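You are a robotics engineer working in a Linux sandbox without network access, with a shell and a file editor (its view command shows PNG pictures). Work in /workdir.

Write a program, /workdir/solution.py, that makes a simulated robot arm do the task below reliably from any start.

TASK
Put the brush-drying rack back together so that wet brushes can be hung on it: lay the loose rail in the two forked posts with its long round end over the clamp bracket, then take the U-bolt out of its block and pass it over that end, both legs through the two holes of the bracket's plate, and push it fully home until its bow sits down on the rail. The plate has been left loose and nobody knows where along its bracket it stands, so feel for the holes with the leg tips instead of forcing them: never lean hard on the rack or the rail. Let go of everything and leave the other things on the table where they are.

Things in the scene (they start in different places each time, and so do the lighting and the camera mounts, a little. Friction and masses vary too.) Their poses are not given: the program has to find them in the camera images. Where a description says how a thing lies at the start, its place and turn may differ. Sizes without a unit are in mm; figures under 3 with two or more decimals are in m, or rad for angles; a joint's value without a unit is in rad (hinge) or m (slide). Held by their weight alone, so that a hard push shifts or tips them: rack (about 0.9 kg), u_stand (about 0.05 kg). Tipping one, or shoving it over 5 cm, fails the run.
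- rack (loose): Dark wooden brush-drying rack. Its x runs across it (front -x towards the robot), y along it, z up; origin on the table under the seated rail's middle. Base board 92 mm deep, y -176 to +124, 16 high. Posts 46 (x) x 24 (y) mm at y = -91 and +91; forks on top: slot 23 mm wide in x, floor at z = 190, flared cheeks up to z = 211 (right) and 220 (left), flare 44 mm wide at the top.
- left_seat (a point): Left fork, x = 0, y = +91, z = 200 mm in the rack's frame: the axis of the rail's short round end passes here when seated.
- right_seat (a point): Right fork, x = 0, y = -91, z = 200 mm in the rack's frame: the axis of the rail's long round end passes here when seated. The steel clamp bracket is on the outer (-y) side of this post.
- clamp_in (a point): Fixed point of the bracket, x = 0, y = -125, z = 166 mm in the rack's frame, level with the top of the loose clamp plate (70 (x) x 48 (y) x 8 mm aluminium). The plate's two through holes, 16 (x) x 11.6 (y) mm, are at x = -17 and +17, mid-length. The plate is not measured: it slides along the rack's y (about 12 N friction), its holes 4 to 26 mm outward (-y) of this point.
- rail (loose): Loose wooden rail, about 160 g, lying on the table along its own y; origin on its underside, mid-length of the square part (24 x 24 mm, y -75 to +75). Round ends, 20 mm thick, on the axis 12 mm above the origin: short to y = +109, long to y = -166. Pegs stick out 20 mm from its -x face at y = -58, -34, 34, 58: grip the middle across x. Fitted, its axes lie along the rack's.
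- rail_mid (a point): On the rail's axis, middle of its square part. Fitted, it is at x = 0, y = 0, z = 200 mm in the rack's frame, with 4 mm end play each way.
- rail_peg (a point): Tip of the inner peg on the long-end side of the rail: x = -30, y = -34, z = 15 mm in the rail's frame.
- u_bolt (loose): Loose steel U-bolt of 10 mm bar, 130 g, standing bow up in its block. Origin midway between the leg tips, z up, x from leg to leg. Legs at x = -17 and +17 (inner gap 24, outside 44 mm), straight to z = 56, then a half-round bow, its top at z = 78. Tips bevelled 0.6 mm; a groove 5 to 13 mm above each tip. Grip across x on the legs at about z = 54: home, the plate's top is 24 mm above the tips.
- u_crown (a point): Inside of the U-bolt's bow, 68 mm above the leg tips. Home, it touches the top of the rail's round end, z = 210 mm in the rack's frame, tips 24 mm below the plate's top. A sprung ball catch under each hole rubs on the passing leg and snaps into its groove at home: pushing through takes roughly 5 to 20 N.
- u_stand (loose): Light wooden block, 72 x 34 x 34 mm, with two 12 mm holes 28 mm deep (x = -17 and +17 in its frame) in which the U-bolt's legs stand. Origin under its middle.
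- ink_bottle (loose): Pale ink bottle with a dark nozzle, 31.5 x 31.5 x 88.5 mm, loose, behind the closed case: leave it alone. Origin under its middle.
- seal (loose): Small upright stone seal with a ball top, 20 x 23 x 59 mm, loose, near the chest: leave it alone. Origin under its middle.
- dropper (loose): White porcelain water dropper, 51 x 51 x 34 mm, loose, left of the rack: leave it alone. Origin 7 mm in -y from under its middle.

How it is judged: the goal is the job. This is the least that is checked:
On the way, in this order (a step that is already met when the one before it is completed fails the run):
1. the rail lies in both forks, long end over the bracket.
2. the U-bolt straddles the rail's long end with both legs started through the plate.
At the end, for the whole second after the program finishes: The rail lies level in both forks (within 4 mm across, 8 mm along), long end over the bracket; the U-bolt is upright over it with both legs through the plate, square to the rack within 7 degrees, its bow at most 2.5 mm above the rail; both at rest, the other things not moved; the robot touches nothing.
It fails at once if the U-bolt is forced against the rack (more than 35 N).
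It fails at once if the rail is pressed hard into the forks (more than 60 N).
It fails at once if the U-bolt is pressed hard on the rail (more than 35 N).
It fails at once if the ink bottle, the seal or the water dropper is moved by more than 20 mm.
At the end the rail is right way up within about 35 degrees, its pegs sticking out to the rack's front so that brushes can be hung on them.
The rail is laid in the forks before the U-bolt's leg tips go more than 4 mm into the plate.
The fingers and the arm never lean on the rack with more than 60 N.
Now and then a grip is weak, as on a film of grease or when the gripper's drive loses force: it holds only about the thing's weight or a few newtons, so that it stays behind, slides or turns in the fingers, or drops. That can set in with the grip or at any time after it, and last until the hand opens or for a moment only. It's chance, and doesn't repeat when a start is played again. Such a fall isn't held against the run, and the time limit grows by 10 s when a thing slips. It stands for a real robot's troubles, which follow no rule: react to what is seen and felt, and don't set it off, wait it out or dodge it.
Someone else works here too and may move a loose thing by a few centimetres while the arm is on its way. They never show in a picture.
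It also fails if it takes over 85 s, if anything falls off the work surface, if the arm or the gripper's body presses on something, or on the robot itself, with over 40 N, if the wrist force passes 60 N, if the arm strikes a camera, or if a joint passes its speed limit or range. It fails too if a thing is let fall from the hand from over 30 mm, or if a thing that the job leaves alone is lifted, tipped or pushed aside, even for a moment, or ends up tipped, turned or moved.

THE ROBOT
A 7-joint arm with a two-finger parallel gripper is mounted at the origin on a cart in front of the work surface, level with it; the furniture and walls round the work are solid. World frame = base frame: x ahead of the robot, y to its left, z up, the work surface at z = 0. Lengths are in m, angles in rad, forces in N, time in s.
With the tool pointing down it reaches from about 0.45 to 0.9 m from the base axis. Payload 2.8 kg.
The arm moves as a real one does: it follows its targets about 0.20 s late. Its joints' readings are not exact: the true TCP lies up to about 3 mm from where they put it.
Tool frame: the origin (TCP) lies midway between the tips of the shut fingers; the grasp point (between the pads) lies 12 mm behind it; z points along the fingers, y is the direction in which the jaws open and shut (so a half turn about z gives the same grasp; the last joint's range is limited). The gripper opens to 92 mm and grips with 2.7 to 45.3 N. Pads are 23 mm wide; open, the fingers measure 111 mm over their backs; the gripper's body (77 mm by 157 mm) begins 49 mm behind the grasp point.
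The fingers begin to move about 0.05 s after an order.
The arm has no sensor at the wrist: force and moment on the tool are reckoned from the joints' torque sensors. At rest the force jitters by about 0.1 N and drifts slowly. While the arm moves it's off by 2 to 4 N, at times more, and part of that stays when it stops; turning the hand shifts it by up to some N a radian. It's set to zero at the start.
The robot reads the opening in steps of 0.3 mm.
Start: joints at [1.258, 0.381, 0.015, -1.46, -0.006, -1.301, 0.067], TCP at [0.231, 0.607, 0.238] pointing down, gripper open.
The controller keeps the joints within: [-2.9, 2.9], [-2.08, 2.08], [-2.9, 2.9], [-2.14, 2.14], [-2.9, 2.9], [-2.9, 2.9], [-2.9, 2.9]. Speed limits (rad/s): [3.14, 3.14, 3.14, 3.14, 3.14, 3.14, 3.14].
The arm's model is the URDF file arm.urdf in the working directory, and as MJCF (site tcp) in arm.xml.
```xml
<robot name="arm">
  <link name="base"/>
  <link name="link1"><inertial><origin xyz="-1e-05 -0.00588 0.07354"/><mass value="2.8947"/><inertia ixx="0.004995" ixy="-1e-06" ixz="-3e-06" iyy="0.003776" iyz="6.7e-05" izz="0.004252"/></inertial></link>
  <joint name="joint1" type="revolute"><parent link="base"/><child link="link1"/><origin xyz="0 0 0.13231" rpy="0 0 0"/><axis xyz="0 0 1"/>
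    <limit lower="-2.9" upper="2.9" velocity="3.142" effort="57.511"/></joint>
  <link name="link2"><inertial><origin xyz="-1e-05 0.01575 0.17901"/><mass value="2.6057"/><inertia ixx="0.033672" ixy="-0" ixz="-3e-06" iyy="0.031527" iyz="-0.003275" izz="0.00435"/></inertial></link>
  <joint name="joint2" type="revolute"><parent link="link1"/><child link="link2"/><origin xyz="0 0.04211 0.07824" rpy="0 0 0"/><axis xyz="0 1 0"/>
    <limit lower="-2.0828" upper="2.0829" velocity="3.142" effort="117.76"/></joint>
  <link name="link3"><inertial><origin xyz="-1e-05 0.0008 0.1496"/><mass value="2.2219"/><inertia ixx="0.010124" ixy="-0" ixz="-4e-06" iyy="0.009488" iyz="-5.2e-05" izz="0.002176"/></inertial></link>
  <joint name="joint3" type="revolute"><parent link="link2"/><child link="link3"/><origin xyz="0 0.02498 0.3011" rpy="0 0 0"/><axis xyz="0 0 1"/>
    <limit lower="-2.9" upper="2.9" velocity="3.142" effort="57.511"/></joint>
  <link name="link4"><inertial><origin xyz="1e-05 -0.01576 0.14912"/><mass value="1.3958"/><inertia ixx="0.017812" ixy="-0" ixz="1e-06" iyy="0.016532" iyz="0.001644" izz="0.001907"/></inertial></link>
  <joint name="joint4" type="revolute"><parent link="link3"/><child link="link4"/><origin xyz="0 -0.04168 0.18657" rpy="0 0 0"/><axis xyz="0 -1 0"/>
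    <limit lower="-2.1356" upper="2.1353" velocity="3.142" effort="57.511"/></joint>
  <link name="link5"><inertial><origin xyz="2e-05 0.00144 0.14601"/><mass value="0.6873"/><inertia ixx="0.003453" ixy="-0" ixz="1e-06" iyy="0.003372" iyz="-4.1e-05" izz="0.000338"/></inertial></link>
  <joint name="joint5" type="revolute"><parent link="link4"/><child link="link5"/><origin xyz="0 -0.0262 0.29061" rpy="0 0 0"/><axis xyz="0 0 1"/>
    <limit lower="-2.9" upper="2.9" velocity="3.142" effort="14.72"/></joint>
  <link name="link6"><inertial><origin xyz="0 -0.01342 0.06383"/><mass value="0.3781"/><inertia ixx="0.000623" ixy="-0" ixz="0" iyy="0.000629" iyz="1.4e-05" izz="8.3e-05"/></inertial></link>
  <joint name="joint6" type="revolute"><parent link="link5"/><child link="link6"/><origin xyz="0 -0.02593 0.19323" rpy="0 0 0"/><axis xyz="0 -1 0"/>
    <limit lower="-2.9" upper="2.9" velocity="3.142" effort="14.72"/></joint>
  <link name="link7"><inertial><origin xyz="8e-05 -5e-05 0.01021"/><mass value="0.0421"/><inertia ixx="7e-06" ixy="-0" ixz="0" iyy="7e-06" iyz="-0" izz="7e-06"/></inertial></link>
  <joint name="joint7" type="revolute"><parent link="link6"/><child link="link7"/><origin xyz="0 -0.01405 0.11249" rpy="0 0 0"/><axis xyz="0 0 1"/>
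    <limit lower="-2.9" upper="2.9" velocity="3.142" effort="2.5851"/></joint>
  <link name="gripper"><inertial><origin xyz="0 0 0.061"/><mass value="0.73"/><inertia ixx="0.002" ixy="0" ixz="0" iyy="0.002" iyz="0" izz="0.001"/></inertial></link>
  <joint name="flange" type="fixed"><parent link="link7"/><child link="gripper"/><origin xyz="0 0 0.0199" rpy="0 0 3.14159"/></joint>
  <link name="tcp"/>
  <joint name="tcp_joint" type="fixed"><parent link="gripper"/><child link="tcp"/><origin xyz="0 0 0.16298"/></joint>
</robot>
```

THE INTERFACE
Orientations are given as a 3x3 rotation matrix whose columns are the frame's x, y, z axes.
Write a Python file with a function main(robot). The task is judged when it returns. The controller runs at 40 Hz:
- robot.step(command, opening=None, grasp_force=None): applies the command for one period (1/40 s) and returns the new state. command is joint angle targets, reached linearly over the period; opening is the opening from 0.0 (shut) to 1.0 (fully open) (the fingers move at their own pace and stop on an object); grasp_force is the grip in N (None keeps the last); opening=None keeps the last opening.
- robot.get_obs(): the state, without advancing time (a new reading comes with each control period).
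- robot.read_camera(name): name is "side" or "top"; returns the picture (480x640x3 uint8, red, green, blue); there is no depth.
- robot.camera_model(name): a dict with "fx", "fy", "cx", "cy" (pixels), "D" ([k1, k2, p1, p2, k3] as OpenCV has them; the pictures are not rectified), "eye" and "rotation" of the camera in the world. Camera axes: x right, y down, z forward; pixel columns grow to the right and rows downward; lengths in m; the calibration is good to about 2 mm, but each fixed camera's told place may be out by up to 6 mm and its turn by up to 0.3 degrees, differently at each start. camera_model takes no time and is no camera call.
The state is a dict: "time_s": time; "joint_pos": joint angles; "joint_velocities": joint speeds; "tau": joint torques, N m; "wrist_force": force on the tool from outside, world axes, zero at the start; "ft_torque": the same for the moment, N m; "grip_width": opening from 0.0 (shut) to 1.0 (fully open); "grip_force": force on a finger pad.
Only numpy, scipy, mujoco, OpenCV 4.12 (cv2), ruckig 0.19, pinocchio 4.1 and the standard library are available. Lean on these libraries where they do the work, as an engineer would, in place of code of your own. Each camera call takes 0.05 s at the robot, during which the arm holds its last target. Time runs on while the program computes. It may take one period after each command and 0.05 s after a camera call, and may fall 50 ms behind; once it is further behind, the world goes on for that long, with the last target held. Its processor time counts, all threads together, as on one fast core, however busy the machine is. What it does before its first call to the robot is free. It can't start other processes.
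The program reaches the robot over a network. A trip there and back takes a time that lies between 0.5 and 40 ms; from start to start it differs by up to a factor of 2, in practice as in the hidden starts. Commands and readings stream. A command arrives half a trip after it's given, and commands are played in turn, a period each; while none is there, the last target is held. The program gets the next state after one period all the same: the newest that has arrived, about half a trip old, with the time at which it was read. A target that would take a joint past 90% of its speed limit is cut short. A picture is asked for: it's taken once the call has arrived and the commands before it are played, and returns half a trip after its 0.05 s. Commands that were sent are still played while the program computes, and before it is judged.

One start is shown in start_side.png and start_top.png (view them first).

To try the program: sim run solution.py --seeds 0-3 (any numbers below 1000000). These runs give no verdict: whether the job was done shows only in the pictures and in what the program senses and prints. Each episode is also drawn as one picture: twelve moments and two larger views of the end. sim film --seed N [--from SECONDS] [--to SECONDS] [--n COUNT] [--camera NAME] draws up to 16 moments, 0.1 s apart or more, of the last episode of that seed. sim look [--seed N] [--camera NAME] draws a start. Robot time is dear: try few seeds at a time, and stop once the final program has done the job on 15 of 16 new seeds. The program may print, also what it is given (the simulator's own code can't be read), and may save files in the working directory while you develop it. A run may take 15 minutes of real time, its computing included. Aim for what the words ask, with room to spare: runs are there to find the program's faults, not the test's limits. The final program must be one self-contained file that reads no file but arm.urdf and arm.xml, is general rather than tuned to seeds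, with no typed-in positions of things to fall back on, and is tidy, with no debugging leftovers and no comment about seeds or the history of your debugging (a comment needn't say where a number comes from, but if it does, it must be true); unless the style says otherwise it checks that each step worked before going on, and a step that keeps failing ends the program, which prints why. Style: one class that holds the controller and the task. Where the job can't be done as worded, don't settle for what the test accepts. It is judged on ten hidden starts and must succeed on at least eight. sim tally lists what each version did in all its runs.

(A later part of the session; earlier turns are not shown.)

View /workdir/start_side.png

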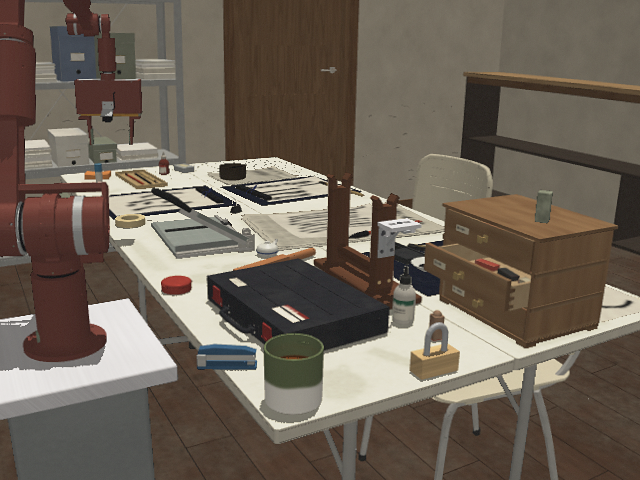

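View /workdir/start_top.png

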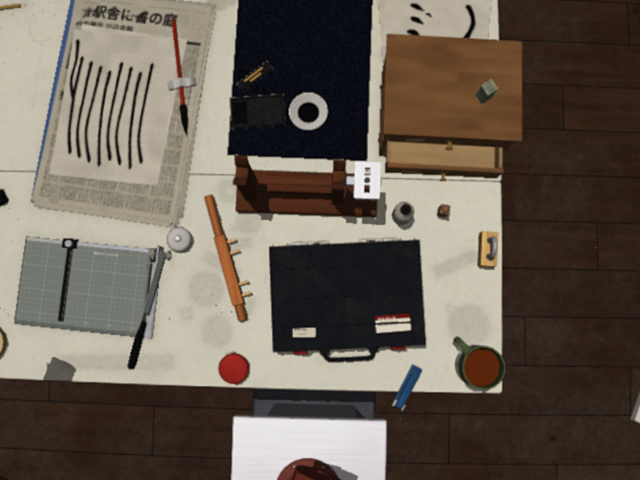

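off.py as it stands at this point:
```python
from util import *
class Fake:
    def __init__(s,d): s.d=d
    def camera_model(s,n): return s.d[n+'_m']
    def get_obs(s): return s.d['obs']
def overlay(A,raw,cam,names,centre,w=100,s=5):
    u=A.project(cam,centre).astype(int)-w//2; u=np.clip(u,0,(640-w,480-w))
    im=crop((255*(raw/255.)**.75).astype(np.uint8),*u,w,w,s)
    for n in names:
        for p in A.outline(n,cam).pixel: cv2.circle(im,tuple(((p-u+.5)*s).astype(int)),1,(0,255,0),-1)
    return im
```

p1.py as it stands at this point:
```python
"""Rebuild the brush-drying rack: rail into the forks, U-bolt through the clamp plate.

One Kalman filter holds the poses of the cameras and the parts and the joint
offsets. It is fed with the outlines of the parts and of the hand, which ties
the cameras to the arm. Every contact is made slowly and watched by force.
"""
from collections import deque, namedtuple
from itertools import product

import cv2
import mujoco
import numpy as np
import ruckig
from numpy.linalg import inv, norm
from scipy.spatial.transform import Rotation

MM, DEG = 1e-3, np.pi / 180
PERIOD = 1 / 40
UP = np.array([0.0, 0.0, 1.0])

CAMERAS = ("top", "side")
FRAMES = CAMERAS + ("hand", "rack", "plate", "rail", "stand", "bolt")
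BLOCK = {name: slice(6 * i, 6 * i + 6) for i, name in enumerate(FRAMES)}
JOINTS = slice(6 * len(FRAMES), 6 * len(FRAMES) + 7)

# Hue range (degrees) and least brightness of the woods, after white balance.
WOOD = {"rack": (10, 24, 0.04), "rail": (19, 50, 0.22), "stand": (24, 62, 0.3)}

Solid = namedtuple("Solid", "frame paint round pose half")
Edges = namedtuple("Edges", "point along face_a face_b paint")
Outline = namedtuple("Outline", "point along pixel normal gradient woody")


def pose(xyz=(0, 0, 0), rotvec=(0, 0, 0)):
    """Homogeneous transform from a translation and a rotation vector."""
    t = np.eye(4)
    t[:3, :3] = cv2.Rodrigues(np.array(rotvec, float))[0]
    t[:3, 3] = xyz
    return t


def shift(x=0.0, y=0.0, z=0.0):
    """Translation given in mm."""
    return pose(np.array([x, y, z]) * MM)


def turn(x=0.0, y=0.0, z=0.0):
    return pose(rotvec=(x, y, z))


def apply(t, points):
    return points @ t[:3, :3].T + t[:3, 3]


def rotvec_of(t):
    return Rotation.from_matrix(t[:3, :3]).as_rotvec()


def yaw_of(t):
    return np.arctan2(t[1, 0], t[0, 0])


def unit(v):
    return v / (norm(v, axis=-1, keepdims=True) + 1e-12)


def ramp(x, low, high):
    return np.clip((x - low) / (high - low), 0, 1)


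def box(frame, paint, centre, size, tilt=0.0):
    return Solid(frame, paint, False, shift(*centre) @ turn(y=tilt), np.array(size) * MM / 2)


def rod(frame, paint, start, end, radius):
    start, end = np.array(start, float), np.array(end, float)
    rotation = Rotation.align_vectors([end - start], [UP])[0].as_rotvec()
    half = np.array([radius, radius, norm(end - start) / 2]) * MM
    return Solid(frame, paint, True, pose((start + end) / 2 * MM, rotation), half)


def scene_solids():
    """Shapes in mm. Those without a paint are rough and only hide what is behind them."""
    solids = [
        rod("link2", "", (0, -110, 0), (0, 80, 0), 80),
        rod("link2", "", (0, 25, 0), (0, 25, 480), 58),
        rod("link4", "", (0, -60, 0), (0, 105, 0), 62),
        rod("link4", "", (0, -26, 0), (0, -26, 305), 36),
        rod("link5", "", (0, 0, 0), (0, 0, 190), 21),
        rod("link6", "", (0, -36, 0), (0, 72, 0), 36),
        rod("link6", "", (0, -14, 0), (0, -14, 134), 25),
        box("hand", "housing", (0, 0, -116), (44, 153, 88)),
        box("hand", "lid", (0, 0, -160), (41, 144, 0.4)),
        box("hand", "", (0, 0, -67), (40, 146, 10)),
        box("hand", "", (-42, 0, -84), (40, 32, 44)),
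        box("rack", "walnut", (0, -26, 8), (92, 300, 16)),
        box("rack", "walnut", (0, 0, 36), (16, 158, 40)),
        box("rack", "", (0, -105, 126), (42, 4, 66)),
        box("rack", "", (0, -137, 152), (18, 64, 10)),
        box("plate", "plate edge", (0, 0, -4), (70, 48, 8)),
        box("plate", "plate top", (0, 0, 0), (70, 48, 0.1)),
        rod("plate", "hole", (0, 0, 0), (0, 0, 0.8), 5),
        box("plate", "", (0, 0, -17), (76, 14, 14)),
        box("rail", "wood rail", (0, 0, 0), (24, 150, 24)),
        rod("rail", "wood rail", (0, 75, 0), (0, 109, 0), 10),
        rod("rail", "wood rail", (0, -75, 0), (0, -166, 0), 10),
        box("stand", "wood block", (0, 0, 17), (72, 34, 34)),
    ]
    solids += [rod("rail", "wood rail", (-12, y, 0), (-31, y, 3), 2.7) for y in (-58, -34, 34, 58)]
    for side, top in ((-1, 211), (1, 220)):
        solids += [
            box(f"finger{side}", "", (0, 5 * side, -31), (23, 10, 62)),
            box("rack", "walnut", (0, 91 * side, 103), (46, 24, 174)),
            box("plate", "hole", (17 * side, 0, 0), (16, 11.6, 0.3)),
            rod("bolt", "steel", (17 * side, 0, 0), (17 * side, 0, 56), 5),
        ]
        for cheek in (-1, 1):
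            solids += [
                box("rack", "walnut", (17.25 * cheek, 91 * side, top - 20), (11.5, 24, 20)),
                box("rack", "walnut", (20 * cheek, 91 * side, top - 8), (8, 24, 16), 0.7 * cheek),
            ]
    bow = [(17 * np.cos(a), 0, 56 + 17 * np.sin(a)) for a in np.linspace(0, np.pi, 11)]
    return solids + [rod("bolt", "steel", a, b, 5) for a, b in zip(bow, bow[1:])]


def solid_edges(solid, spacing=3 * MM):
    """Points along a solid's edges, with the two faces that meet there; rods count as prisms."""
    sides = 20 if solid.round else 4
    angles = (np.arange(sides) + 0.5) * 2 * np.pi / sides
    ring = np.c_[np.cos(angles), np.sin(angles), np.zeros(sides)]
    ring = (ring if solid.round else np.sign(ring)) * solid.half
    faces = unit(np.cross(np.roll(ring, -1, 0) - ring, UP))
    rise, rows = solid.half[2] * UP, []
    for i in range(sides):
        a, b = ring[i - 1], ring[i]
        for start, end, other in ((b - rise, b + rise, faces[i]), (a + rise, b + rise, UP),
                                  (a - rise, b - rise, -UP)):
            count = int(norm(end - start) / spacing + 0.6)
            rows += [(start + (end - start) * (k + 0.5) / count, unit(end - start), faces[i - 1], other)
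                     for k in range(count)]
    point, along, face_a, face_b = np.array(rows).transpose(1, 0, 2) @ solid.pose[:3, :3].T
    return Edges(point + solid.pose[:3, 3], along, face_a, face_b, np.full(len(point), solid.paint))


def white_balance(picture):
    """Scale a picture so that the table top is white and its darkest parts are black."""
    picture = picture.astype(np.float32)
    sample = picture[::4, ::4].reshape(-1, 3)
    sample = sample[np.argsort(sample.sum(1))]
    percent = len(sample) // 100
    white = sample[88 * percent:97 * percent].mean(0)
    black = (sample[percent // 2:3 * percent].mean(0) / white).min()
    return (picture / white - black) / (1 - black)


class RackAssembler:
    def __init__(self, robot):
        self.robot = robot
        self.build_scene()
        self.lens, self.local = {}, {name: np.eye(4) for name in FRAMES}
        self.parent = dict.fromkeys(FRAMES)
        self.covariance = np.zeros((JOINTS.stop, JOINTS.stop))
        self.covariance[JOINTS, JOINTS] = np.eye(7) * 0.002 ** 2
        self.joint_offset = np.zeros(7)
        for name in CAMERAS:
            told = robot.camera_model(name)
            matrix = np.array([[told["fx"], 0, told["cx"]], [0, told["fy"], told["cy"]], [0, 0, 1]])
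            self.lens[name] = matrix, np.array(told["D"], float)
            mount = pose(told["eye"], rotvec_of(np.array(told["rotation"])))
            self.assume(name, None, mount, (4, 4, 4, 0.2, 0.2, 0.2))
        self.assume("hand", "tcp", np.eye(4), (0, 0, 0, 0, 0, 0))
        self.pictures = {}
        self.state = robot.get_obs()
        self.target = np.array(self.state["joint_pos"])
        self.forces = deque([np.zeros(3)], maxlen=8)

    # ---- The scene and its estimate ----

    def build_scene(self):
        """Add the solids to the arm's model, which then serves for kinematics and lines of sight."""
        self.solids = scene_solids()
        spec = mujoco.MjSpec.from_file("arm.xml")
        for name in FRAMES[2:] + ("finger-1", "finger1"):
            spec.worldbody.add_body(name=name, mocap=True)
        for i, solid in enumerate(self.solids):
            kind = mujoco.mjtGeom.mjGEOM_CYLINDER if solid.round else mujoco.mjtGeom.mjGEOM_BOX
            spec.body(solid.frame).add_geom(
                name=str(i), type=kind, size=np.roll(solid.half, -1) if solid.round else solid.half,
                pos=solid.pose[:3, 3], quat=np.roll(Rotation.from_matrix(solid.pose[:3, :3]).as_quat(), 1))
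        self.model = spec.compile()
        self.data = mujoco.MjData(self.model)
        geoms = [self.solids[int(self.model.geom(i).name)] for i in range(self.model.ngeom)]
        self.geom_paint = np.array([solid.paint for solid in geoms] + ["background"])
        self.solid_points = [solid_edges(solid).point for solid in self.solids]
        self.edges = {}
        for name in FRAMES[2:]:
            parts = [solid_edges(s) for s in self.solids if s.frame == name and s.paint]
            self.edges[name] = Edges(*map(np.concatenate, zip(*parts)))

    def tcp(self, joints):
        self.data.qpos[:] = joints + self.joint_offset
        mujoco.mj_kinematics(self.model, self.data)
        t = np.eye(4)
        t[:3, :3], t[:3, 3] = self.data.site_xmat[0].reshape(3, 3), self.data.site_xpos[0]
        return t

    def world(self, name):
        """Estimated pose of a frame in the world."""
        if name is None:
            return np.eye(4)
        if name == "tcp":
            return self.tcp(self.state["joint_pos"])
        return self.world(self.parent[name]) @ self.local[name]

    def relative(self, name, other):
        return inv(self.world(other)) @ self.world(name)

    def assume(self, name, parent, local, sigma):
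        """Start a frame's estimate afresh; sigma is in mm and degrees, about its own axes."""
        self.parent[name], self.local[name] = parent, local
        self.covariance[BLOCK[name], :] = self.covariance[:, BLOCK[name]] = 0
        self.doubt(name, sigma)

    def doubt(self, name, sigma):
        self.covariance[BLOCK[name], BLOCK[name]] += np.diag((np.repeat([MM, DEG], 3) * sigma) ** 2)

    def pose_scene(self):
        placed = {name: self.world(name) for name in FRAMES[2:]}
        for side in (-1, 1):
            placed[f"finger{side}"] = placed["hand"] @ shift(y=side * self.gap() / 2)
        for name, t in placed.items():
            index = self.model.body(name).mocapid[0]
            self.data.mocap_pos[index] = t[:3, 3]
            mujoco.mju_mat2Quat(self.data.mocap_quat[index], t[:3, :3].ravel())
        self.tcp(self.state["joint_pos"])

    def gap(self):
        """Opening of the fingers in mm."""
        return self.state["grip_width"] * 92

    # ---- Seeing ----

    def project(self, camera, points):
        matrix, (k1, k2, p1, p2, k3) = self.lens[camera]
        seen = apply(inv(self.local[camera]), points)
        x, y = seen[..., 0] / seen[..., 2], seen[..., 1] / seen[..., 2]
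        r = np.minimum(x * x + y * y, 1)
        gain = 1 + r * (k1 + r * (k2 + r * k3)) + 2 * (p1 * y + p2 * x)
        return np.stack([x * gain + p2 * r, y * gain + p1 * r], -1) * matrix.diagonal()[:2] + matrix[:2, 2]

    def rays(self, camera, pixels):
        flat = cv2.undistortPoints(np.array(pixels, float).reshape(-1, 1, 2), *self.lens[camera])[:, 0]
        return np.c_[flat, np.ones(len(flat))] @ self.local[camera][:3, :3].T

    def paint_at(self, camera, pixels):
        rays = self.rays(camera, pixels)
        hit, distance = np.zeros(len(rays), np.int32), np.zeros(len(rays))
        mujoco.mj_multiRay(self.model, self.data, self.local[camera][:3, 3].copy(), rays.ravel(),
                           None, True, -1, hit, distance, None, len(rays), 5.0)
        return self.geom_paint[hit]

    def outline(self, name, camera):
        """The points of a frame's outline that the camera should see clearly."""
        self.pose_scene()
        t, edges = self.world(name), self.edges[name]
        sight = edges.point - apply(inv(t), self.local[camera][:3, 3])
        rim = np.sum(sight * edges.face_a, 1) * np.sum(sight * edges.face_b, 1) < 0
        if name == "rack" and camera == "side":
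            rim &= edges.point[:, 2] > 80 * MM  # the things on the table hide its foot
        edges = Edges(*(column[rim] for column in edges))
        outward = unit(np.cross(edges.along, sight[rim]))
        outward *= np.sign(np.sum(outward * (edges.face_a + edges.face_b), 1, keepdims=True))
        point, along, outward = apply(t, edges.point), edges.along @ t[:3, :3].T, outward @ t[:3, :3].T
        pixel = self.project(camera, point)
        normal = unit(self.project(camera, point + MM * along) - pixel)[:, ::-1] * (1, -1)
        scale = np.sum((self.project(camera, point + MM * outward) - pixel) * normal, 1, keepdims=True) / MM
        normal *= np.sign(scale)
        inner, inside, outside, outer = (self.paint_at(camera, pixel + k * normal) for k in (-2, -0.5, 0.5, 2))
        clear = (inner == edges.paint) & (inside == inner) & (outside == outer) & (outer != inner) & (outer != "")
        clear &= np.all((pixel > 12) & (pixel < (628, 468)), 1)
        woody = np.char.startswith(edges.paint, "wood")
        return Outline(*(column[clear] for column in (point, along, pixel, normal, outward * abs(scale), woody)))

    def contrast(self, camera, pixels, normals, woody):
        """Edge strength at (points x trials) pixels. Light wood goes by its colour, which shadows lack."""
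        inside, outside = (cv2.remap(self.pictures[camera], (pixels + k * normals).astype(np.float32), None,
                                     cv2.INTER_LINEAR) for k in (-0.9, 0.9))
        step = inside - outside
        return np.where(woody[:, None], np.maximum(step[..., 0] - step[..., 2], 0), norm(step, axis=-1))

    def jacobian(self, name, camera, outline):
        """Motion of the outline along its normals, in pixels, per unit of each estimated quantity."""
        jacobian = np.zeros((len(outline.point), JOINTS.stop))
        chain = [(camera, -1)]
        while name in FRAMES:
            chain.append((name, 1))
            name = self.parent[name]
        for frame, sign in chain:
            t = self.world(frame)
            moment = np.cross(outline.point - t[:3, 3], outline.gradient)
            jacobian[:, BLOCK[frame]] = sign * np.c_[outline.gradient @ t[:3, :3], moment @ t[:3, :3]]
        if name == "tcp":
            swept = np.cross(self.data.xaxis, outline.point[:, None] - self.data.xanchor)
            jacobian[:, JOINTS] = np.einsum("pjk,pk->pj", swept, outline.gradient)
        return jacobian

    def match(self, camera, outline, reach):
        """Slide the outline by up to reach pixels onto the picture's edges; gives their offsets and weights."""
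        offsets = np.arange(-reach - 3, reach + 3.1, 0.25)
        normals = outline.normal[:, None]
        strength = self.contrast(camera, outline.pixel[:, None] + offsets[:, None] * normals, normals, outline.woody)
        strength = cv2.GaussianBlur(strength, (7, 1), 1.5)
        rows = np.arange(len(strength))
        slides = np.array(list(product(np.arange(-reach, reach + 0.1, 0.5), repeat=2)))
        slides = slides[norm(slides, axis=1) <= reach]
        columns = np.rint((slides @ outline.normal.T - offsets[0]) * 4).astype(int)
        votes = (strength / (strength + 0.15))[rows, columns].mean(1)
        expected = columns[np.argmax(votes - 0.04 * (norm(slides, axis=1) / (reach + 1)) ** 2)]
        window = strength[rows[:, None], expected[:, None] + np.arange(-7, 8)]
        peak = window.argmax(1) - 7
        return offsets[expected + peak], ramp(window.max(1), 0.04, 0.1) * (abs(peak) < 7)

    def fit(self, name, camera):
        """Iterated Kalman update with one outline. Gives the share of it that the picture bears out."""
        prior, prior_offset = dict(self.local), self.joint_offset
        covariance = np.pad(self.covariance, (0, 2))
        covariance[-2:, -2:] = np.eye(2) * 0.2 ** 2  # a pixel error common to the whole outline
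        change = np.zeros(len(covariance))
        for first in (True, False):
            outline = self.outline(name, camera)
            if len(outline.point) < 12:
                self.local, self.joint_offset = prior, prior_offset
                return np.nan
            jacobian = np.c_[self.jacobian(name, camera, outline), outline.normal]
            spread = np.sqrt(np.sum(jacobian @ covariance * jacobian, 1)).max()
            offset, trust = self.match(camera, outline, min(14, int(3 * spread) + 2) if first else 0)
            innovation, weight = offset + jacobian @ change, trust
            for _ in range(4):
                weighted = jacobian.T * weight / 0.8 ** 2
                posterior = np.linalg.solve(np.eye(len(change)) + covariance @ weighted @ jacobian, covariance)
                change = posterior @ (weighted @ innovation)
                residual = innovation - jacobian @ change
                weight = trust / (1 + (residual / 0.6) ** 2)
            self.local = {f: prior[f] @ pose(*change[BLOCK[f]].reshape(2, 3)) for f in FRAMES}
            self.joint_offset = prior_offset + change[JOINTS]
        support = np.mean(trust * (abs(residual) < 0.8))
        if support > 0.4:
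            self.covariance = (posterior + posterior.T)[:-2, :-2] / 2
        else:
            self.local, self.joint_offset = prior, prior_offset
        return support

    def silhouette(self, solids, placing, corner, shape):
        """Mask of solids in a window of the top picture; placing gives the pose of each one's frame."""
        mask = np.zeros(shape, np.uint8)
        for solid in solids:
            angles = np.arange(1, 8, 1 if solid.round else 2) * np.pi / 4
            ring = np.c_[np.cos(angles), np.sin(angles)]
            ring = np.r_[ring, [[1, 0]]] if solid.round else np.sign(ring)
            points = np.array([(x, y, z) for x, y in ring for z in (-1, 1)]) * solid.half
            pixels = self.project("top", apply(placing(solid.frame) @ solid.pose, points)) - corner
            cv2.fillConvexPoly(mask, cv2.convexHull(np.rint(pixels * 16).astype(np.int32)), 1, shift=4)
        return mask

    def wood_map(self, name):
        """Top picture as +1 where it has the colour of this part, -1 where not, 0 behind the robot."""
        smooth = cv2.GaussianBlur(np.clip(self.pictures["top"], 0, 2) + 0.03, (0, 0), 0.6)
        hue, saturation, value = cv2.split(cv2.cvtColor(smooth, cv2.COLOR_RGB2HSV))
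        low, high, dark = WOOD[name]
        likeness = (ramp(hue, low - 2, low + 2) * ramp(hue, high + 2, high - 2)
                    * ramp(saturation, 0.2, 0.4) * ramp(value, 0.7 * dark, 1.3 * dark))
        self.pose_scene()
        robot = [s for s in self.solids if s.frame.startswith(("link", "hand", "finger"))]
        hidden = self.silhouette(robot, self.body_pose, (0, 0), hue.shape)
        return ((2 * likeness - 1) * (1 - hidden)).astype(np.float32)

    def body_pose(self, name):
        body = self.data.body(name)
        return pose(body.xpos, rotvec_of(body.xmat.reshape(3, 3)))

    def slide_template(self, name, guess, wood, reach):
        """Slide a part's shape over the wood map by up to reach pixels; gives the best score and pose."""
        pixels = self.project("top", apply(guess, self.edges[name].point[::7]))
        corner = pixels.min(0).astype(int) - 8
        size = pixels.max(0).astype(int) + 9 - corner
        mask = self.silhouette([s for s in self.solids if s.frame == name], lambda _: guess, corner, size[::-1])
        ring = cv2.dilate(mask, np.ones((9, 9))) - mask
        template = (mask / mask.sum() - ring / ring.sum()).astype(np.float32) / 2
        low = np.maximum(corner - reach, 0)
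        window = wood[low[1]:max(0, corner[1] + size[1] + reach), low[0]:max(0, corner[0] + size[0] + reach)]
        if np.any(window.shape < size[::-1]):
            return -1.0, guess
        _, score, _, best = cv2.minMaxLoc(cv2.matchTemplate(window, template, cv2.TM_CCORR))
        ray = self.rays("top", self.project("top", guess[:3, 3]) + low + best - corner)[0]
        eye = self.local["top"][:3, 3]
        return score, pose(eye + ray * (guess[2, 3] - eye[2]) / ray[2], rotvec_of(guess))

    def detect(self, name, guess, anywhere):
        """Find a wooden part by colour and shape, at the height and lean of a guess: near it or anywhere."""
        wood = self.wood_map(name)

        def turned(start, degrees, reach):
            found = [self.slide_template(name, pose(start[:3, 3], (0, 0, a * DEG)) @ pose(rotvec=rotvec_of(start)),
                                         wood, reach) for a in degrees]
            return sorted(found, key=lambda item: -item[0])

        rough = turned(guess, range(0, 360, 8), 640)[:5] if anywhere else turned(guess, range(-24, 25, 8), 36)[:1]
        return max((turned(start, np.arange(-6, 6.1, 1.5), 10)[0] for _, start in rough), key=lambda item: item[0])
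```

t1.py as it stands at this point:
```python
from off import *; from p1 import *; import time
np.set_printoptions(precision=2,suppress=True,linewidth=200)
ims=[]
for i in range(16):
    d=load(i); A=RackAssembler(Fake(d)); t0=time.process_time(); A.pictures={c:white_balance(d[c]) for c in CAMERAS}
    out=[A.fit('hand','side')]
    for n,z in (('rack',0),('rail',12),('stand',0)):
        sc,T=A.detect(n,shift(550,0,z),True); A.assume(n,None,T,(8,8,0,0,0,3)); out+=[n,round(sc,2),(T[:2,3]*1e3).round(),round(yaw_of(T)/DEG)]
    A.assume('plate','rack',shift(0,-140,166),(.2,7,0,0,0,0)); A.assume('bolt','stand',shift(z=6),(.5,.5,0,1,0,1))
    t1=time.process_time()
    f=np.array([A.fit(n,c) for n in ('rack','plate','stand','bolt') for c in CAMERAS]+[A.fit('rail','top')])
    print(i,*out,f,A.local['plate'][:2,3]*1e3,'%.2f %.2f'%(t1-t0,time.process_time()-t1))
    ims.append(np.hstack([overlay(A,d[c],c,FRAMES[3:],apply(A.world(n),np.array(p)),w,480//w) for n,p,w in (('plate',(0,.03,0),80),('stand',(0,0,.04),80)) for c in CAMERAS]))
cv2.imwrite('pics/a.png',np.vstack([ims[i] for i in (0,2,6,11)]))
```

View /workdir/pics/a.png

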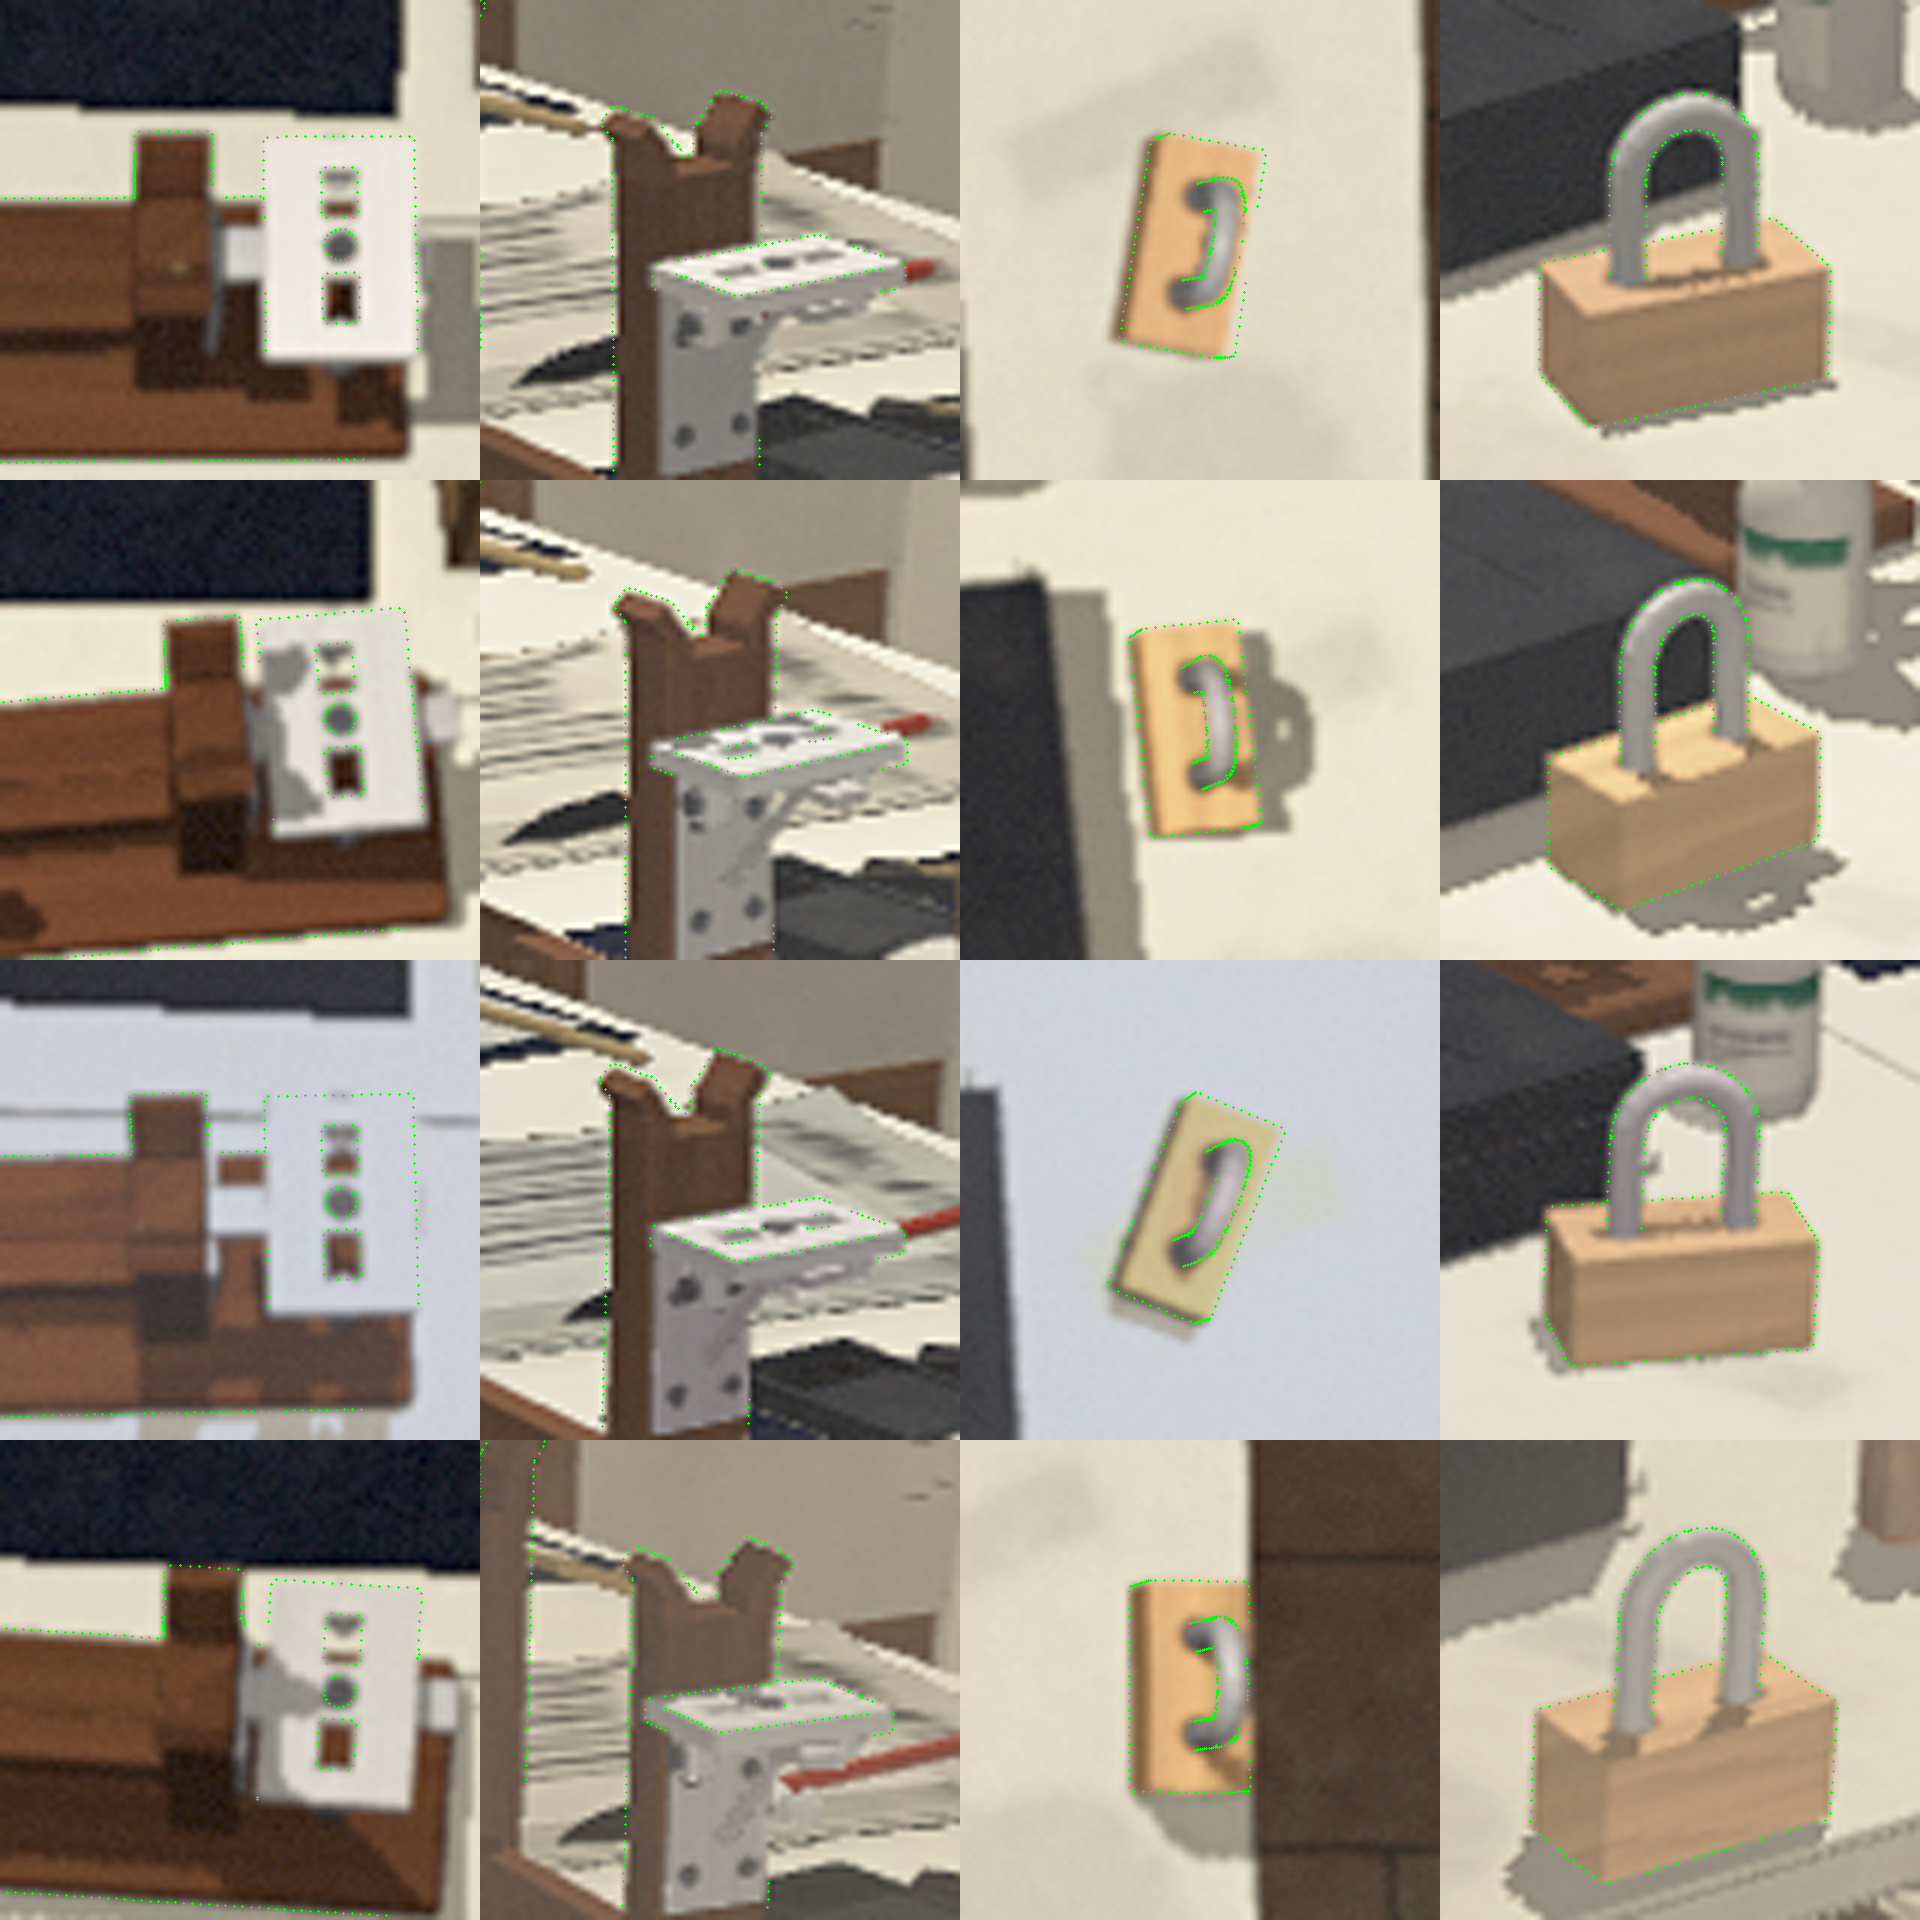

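```bash
cd /workdir; python - <<'E'
s=open('p1.py').read()
s=s.replace('''        step = inside - outside
        return np.where(woody[:, None], np.maximum(step[..., 0] - step[..., 2], 0), norm(step, axis=-1))
''','''        warm_in, warm_out = ((c[..., 0] - c[..., 2]) / (abs(c[..., 0]) + 0.1) for c in (inside, outside))
        return np.where(woody[:, None], np.maximum(warm_in - warm_out, 0), norm(inside - outside, axis=-1))
''')
s=s.replace('(20 * cheek, 91 * side, top - 8), (8, 24, 16)','(20 * cheek, 91 * side, top - 8.5), (8, 24, 15)')
open('p1.py','w').write(s)
E
cat > t2.py <<'E'
from off import *; from p1 import *; import time,collections
np.set_printoptions(precision=2,suppress=True,linewidth=200)
L,S=load('probe'); d=S[0]; A=RackAssembler(Fake(d)); ims=[]; res=collections.defaultdict(list)
for i,d in enumerate(S):
    A.state=d['obs']; A.pictures={c:white_balance(d[c]) for c in CAMERAS}
    if i==0:
        for n,z in (('rack',0),('rail',12),('stand',0)):
            sc,T=A.detect(n,shift(550,0,z),True); A.assume(n,None,T,(8,8,0,0,0,3))
        A.assume('plate','rack',shift(0,-140,166),(.2,7,0,0,0,0)); A.assume('bolt','stand',shift(z=6),(.5,.5,0,1,0,1))
    f=np.array([A.fit(n,c) for n in ('hand','rack','plate','stand','bolt') for c in CAMERAS]+[A.fit('rail','top')])
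    print(i,f,*[A.world(n)[:2,3]*1e3 for n in ('plate','rail','bolt')],A.joint_offset*1e3)
for i,d in enumerate(S):
    A.state=d['obs']; A.pictures={c:white_balance(d[c]) for c in CAMERAS}
    for c in CAMERAS:
        o=A.outline('hand',c)
        if len(o.point)<5: continue
        r,w=A.match(c,o,0); T=inv(A.world('hand')); P=apply(T,o.point)*1e3; al=abs(o.along@T[:3,:3].T).argmax(1)
        g=collections.defaultdict(list)
        for p,a,rr,ww,gg in zip(P,al,r,w,o.gradient):
            p[a]=0
            if ww>.5: g[(c,*map(float,p.round(1)))].append(rr/norm(gg)*1e3)
        for k in g:
            if len(g[k])>4: res[k].append(np.median(g[k]))
for k in sorted(res): print(k,np.array(res[k]))
for i,c,n in [(1,'top','hand'),(3,'top','hand'),(4,'top','hand'),(0,'top','rail'),(2,'side','hand'),(5,'side','hand')]:
    A.state=S[i]['obs']; ims.append(overlay(A,S[i][c],c,[n],apply(A.world(n),np.array([0,-.02*(n=='rail'),-.11*(n=='hand')])),130,5))
for i in (2,5,7):
    A.state=S[i]['obs'];A.pose_scene(); m=A.silhouette([s for s in A.solids if s.frame.startswith(('link','hand'))],A.body_pose,(0,0),(480,640)); im=S[i]['top'][...,::-1].copy(); im[...,0][m>0]=200; ims.append(cv2.resize(im,(650,488)))
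cv2.imwrite('pics/a.png',np.vstack([np.hstack(ims[i*3:i*3+3]) for i in range(3)]))
E
export OMP_NUM_THREADS=1; python t1.py | cut -c1-3,90-; python t2.py
```

View /workdir/pics/a.png

```text
0 0 [0.96 0.75 0.76 0.92 1.   1.   0.66 0.88 0.95] [   0.03 -144.04] 0.80 0.09
1 0174 [0.95 0.81 0.83 0.91 0.99 1.   0.92 0.92 0.65] [   0.04 -143.66] 0.81 0.09
2 0 [0.97 0.78 0.73 0.77 1.   0.84 0.71 0.9  0.96] [   0.04 -133.63] 0.96 0.11
3 0178 [0.91 0.77 0.94 0.85 0.95 0.93 0.88 0.68 0.69] [   0.01 -137.28] 1.11 0.11
4 065 [0.91 0.69 0.79 0.88 0.84 1.   0.97 0.93 0.86] [  -0.   -130.59] 1.07 0.09
5 0.88 0.77 0.92 0.92 0.85 0.94 0.74 0.74 0.8 ] [  -0.04 -137.53] 0.99 0.10
6 02 [0.98 0.66 0.61 0.78 0.99 0.94 0.68 0.74 0.69] [  -0.01 -145.76] 0.98 0.10
7 0 -24 [0.93 0.74 0.97 0.93 0.95 1.   0.79 0.8  0.69] [  -0.04 -142.18] 0.81 0.10
8 0170 [0.89 0.78 0.81 0.92 1.   1.   0.97 0.89 0.97] [  -0.05 -147.87] 0.92 0.10
9 03 [0.91 0.73 0.84 0.73 0.97 1.   0.66 0.71 0.84] [  -0.05 -149.58] 0.94 0.10
10 3 [0.91 0.78 0.89 0.96 1.   1.   0.81 0.91 0.66] [  -0.04 -139.88] 0.91 0.07
11 2 [0.91 0.76 0.66 0.85 0.94 1.   0.66 0.88 0.84] [   0.   -135.09] 1.04 0.09
12 -156 [0.93 0.76 0.7  0.86 0.82 1.   0.79 0.77 0.57] [   0.01 -144.54] 1.04 0.11
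13 [0.98 0.76 0.87 0.79 1.   1.   0.9  0.82 0.84] [  -0.03 -137.62] 0.80 0.09
14 96 0.73 0.96 0.91 0.96 1.   0.81 0.84 0.63] [  -0.02 -136.6 ] 0.80 0.09
15 ] -158 [0.98 0.77 0.77 0.81 0.77 1.   0.79 0.86 0.7 ] [  -0.04 -138.69] 0.80 0.09
0 [ nan 0.78 0.97 0.75 0.78 0.91 1.   1.   0.68 0.88 0.95] [624.36 -73.49] [376.22 214.59] [ 437.29 -307.03] [-1.05 -4.98 -1.24  2.89 -0.13 -0.26  0.42]
1 [0.82 0.8  0.94 0.71 0.86 0.93 1.   1.   0.76 0.9  0.98] [620.9  -76.13] [372.88 212.3 ] [ 433.78 -309.46] [ 0.46 -5.24  0.33  5.68 -0.12  0.11  0.45]
2 [0.77 0.71 0.94 0.73 0.85 0.93 1.   1.   0.73 0.91 0.95] [621.52 -77.26] [373.47 211.12] [ 434.36 -310.85] [ 0.38 -6.11  0.15  5.66 -0.21 -0.28  0.53]
3 [0.45 0.36 0.9  0.78 0.85 0.94 1.   1.   0.69 0.89 0.79] [619.43 -77.56] [371.94 211.44] [ 432.24 -310.52] [ 1.97 -7.92  0.92  3.74  0.84 -2.27  0.51]
4 [0.63 0.58 0.97 0.78 0.86 0.93 1.   1.   0.74 0.9  0.95] [619.03 -77.06] [371.52 211.72] [ 431.91 -309.98] [ 1.89 -8.05  1.49  3.86  1.88 -2.2   1.46]
5 [0.98 0.46 0.85 0.77  nan 0.75 1.   1.   0.71 0.88 0.98] [619.76 -77.22] [372.07 211.35] [ 432.81 -310.18] [ 1.06 -7.47  1.17  4.77  1.69 -2.41  1.24]
6 [0.49 0.57 0.95 0.78 0.86 0.93 0.9  1.   0.72 0.9  0.98] [620.06 -77.33] [372.28 211.23] [ 433.18 -310.22] [ 0.84 -7.26  0.77  5.1   2.07 -1.43  1.45]
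7 [0.06 0.68 0.94 0.71 0.88 0.68 1.   1.   1.   0.9  0.98] [620.28 -77.55] [372.54 211.03] [ 433.44 -310.45] [ 0.83 -6.64  0.55  5.33  1.64 -1.45  1.52]
8 [0.48 0.88 0.95 0.78 0.88 0.92 1.   1.   0.67 0.9  0.98] [620.38 -77.83] [372.6  210.67] [ 433.67 -310.72] [ 0.39 -6.62  0.05  5.38  2.84 -1.28  2.98]
('side', -22.0, -76.5, 0.0) [ 2.38  1.55 -1.06]
('side', -22.0, 76.5, 0.0) [ 2.12  1.06  1.94  1.15  0.   -0.38]
('side', -20.5, 0.0, -160.2) [0.]
('side', -20.5, 0.0, -159.8) [-0.71  0.    0.  ]
('side', 0.0, -76.5, -160.0) [-0.6]
('side', 0.0, -72.0, -159.8) [-0.5  -1.05  0.37  0.33]
('side', 0.0, 72.0, -160.2) [1.14]
('side', 0.0, 76.5, -160.0) [1.04 0.48]
('side', 0.0, 76.5, -72.0) [1.54]
('side', 20.5, 0.0, -160.2) [-2.33 -0.99  0.  ]
('side', 20.5, 0.0, -159.8) [-0.51 -0.79]
('side', 22.0, -76.5, 0.0) [2.58 2.59 0.95 1.84 2.3  1.02]
('side', 22.0, 0.0, -160.0) [1.   0.93]
('side', 22.0, 76.5, 0.0) [ 1.25 -0.55  1.7 ]
('top', -22.0, -76.5, 0.0) [ 1.21  0.    0.   -0.39 -2.56]
('top', -22.0, 0.0, -72.0) [-1.91 -0.8 ]
('top', -22.0, 76.5, 0.0) [0.19 0.39]
('top', -20.5, 0.0, -159.8) [-1.05 -0.37]
('top', 0.0, -76.5, -72.0) [ 2.03  0.93  1.14 -0.2   0.2  -0.79]
('top', 0.0, -72.0, -160.2) [1.48]
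('top', 0.0, -72.0, -159.8) [ 1.87  0.87  0.   -0.37 -0.37  0.73  2.11]
('top', 0.0, 72.0, -160.2) [2.12]
('top', 0.0, 72.0, -159.8) [1.14]
('top', 0.0, 76.5, -160.0) [-2.12]
('top', 0.0, 76.5, -72.0) [0.41]
('top', 20.5, 0.0, -159.8) [-0.75  0.38]
('top', 22.0, -76.5, 0.0) [1.47]
('top', 22.0, 0.0, -72.0) [-0.82  0.93 -0.61]
```

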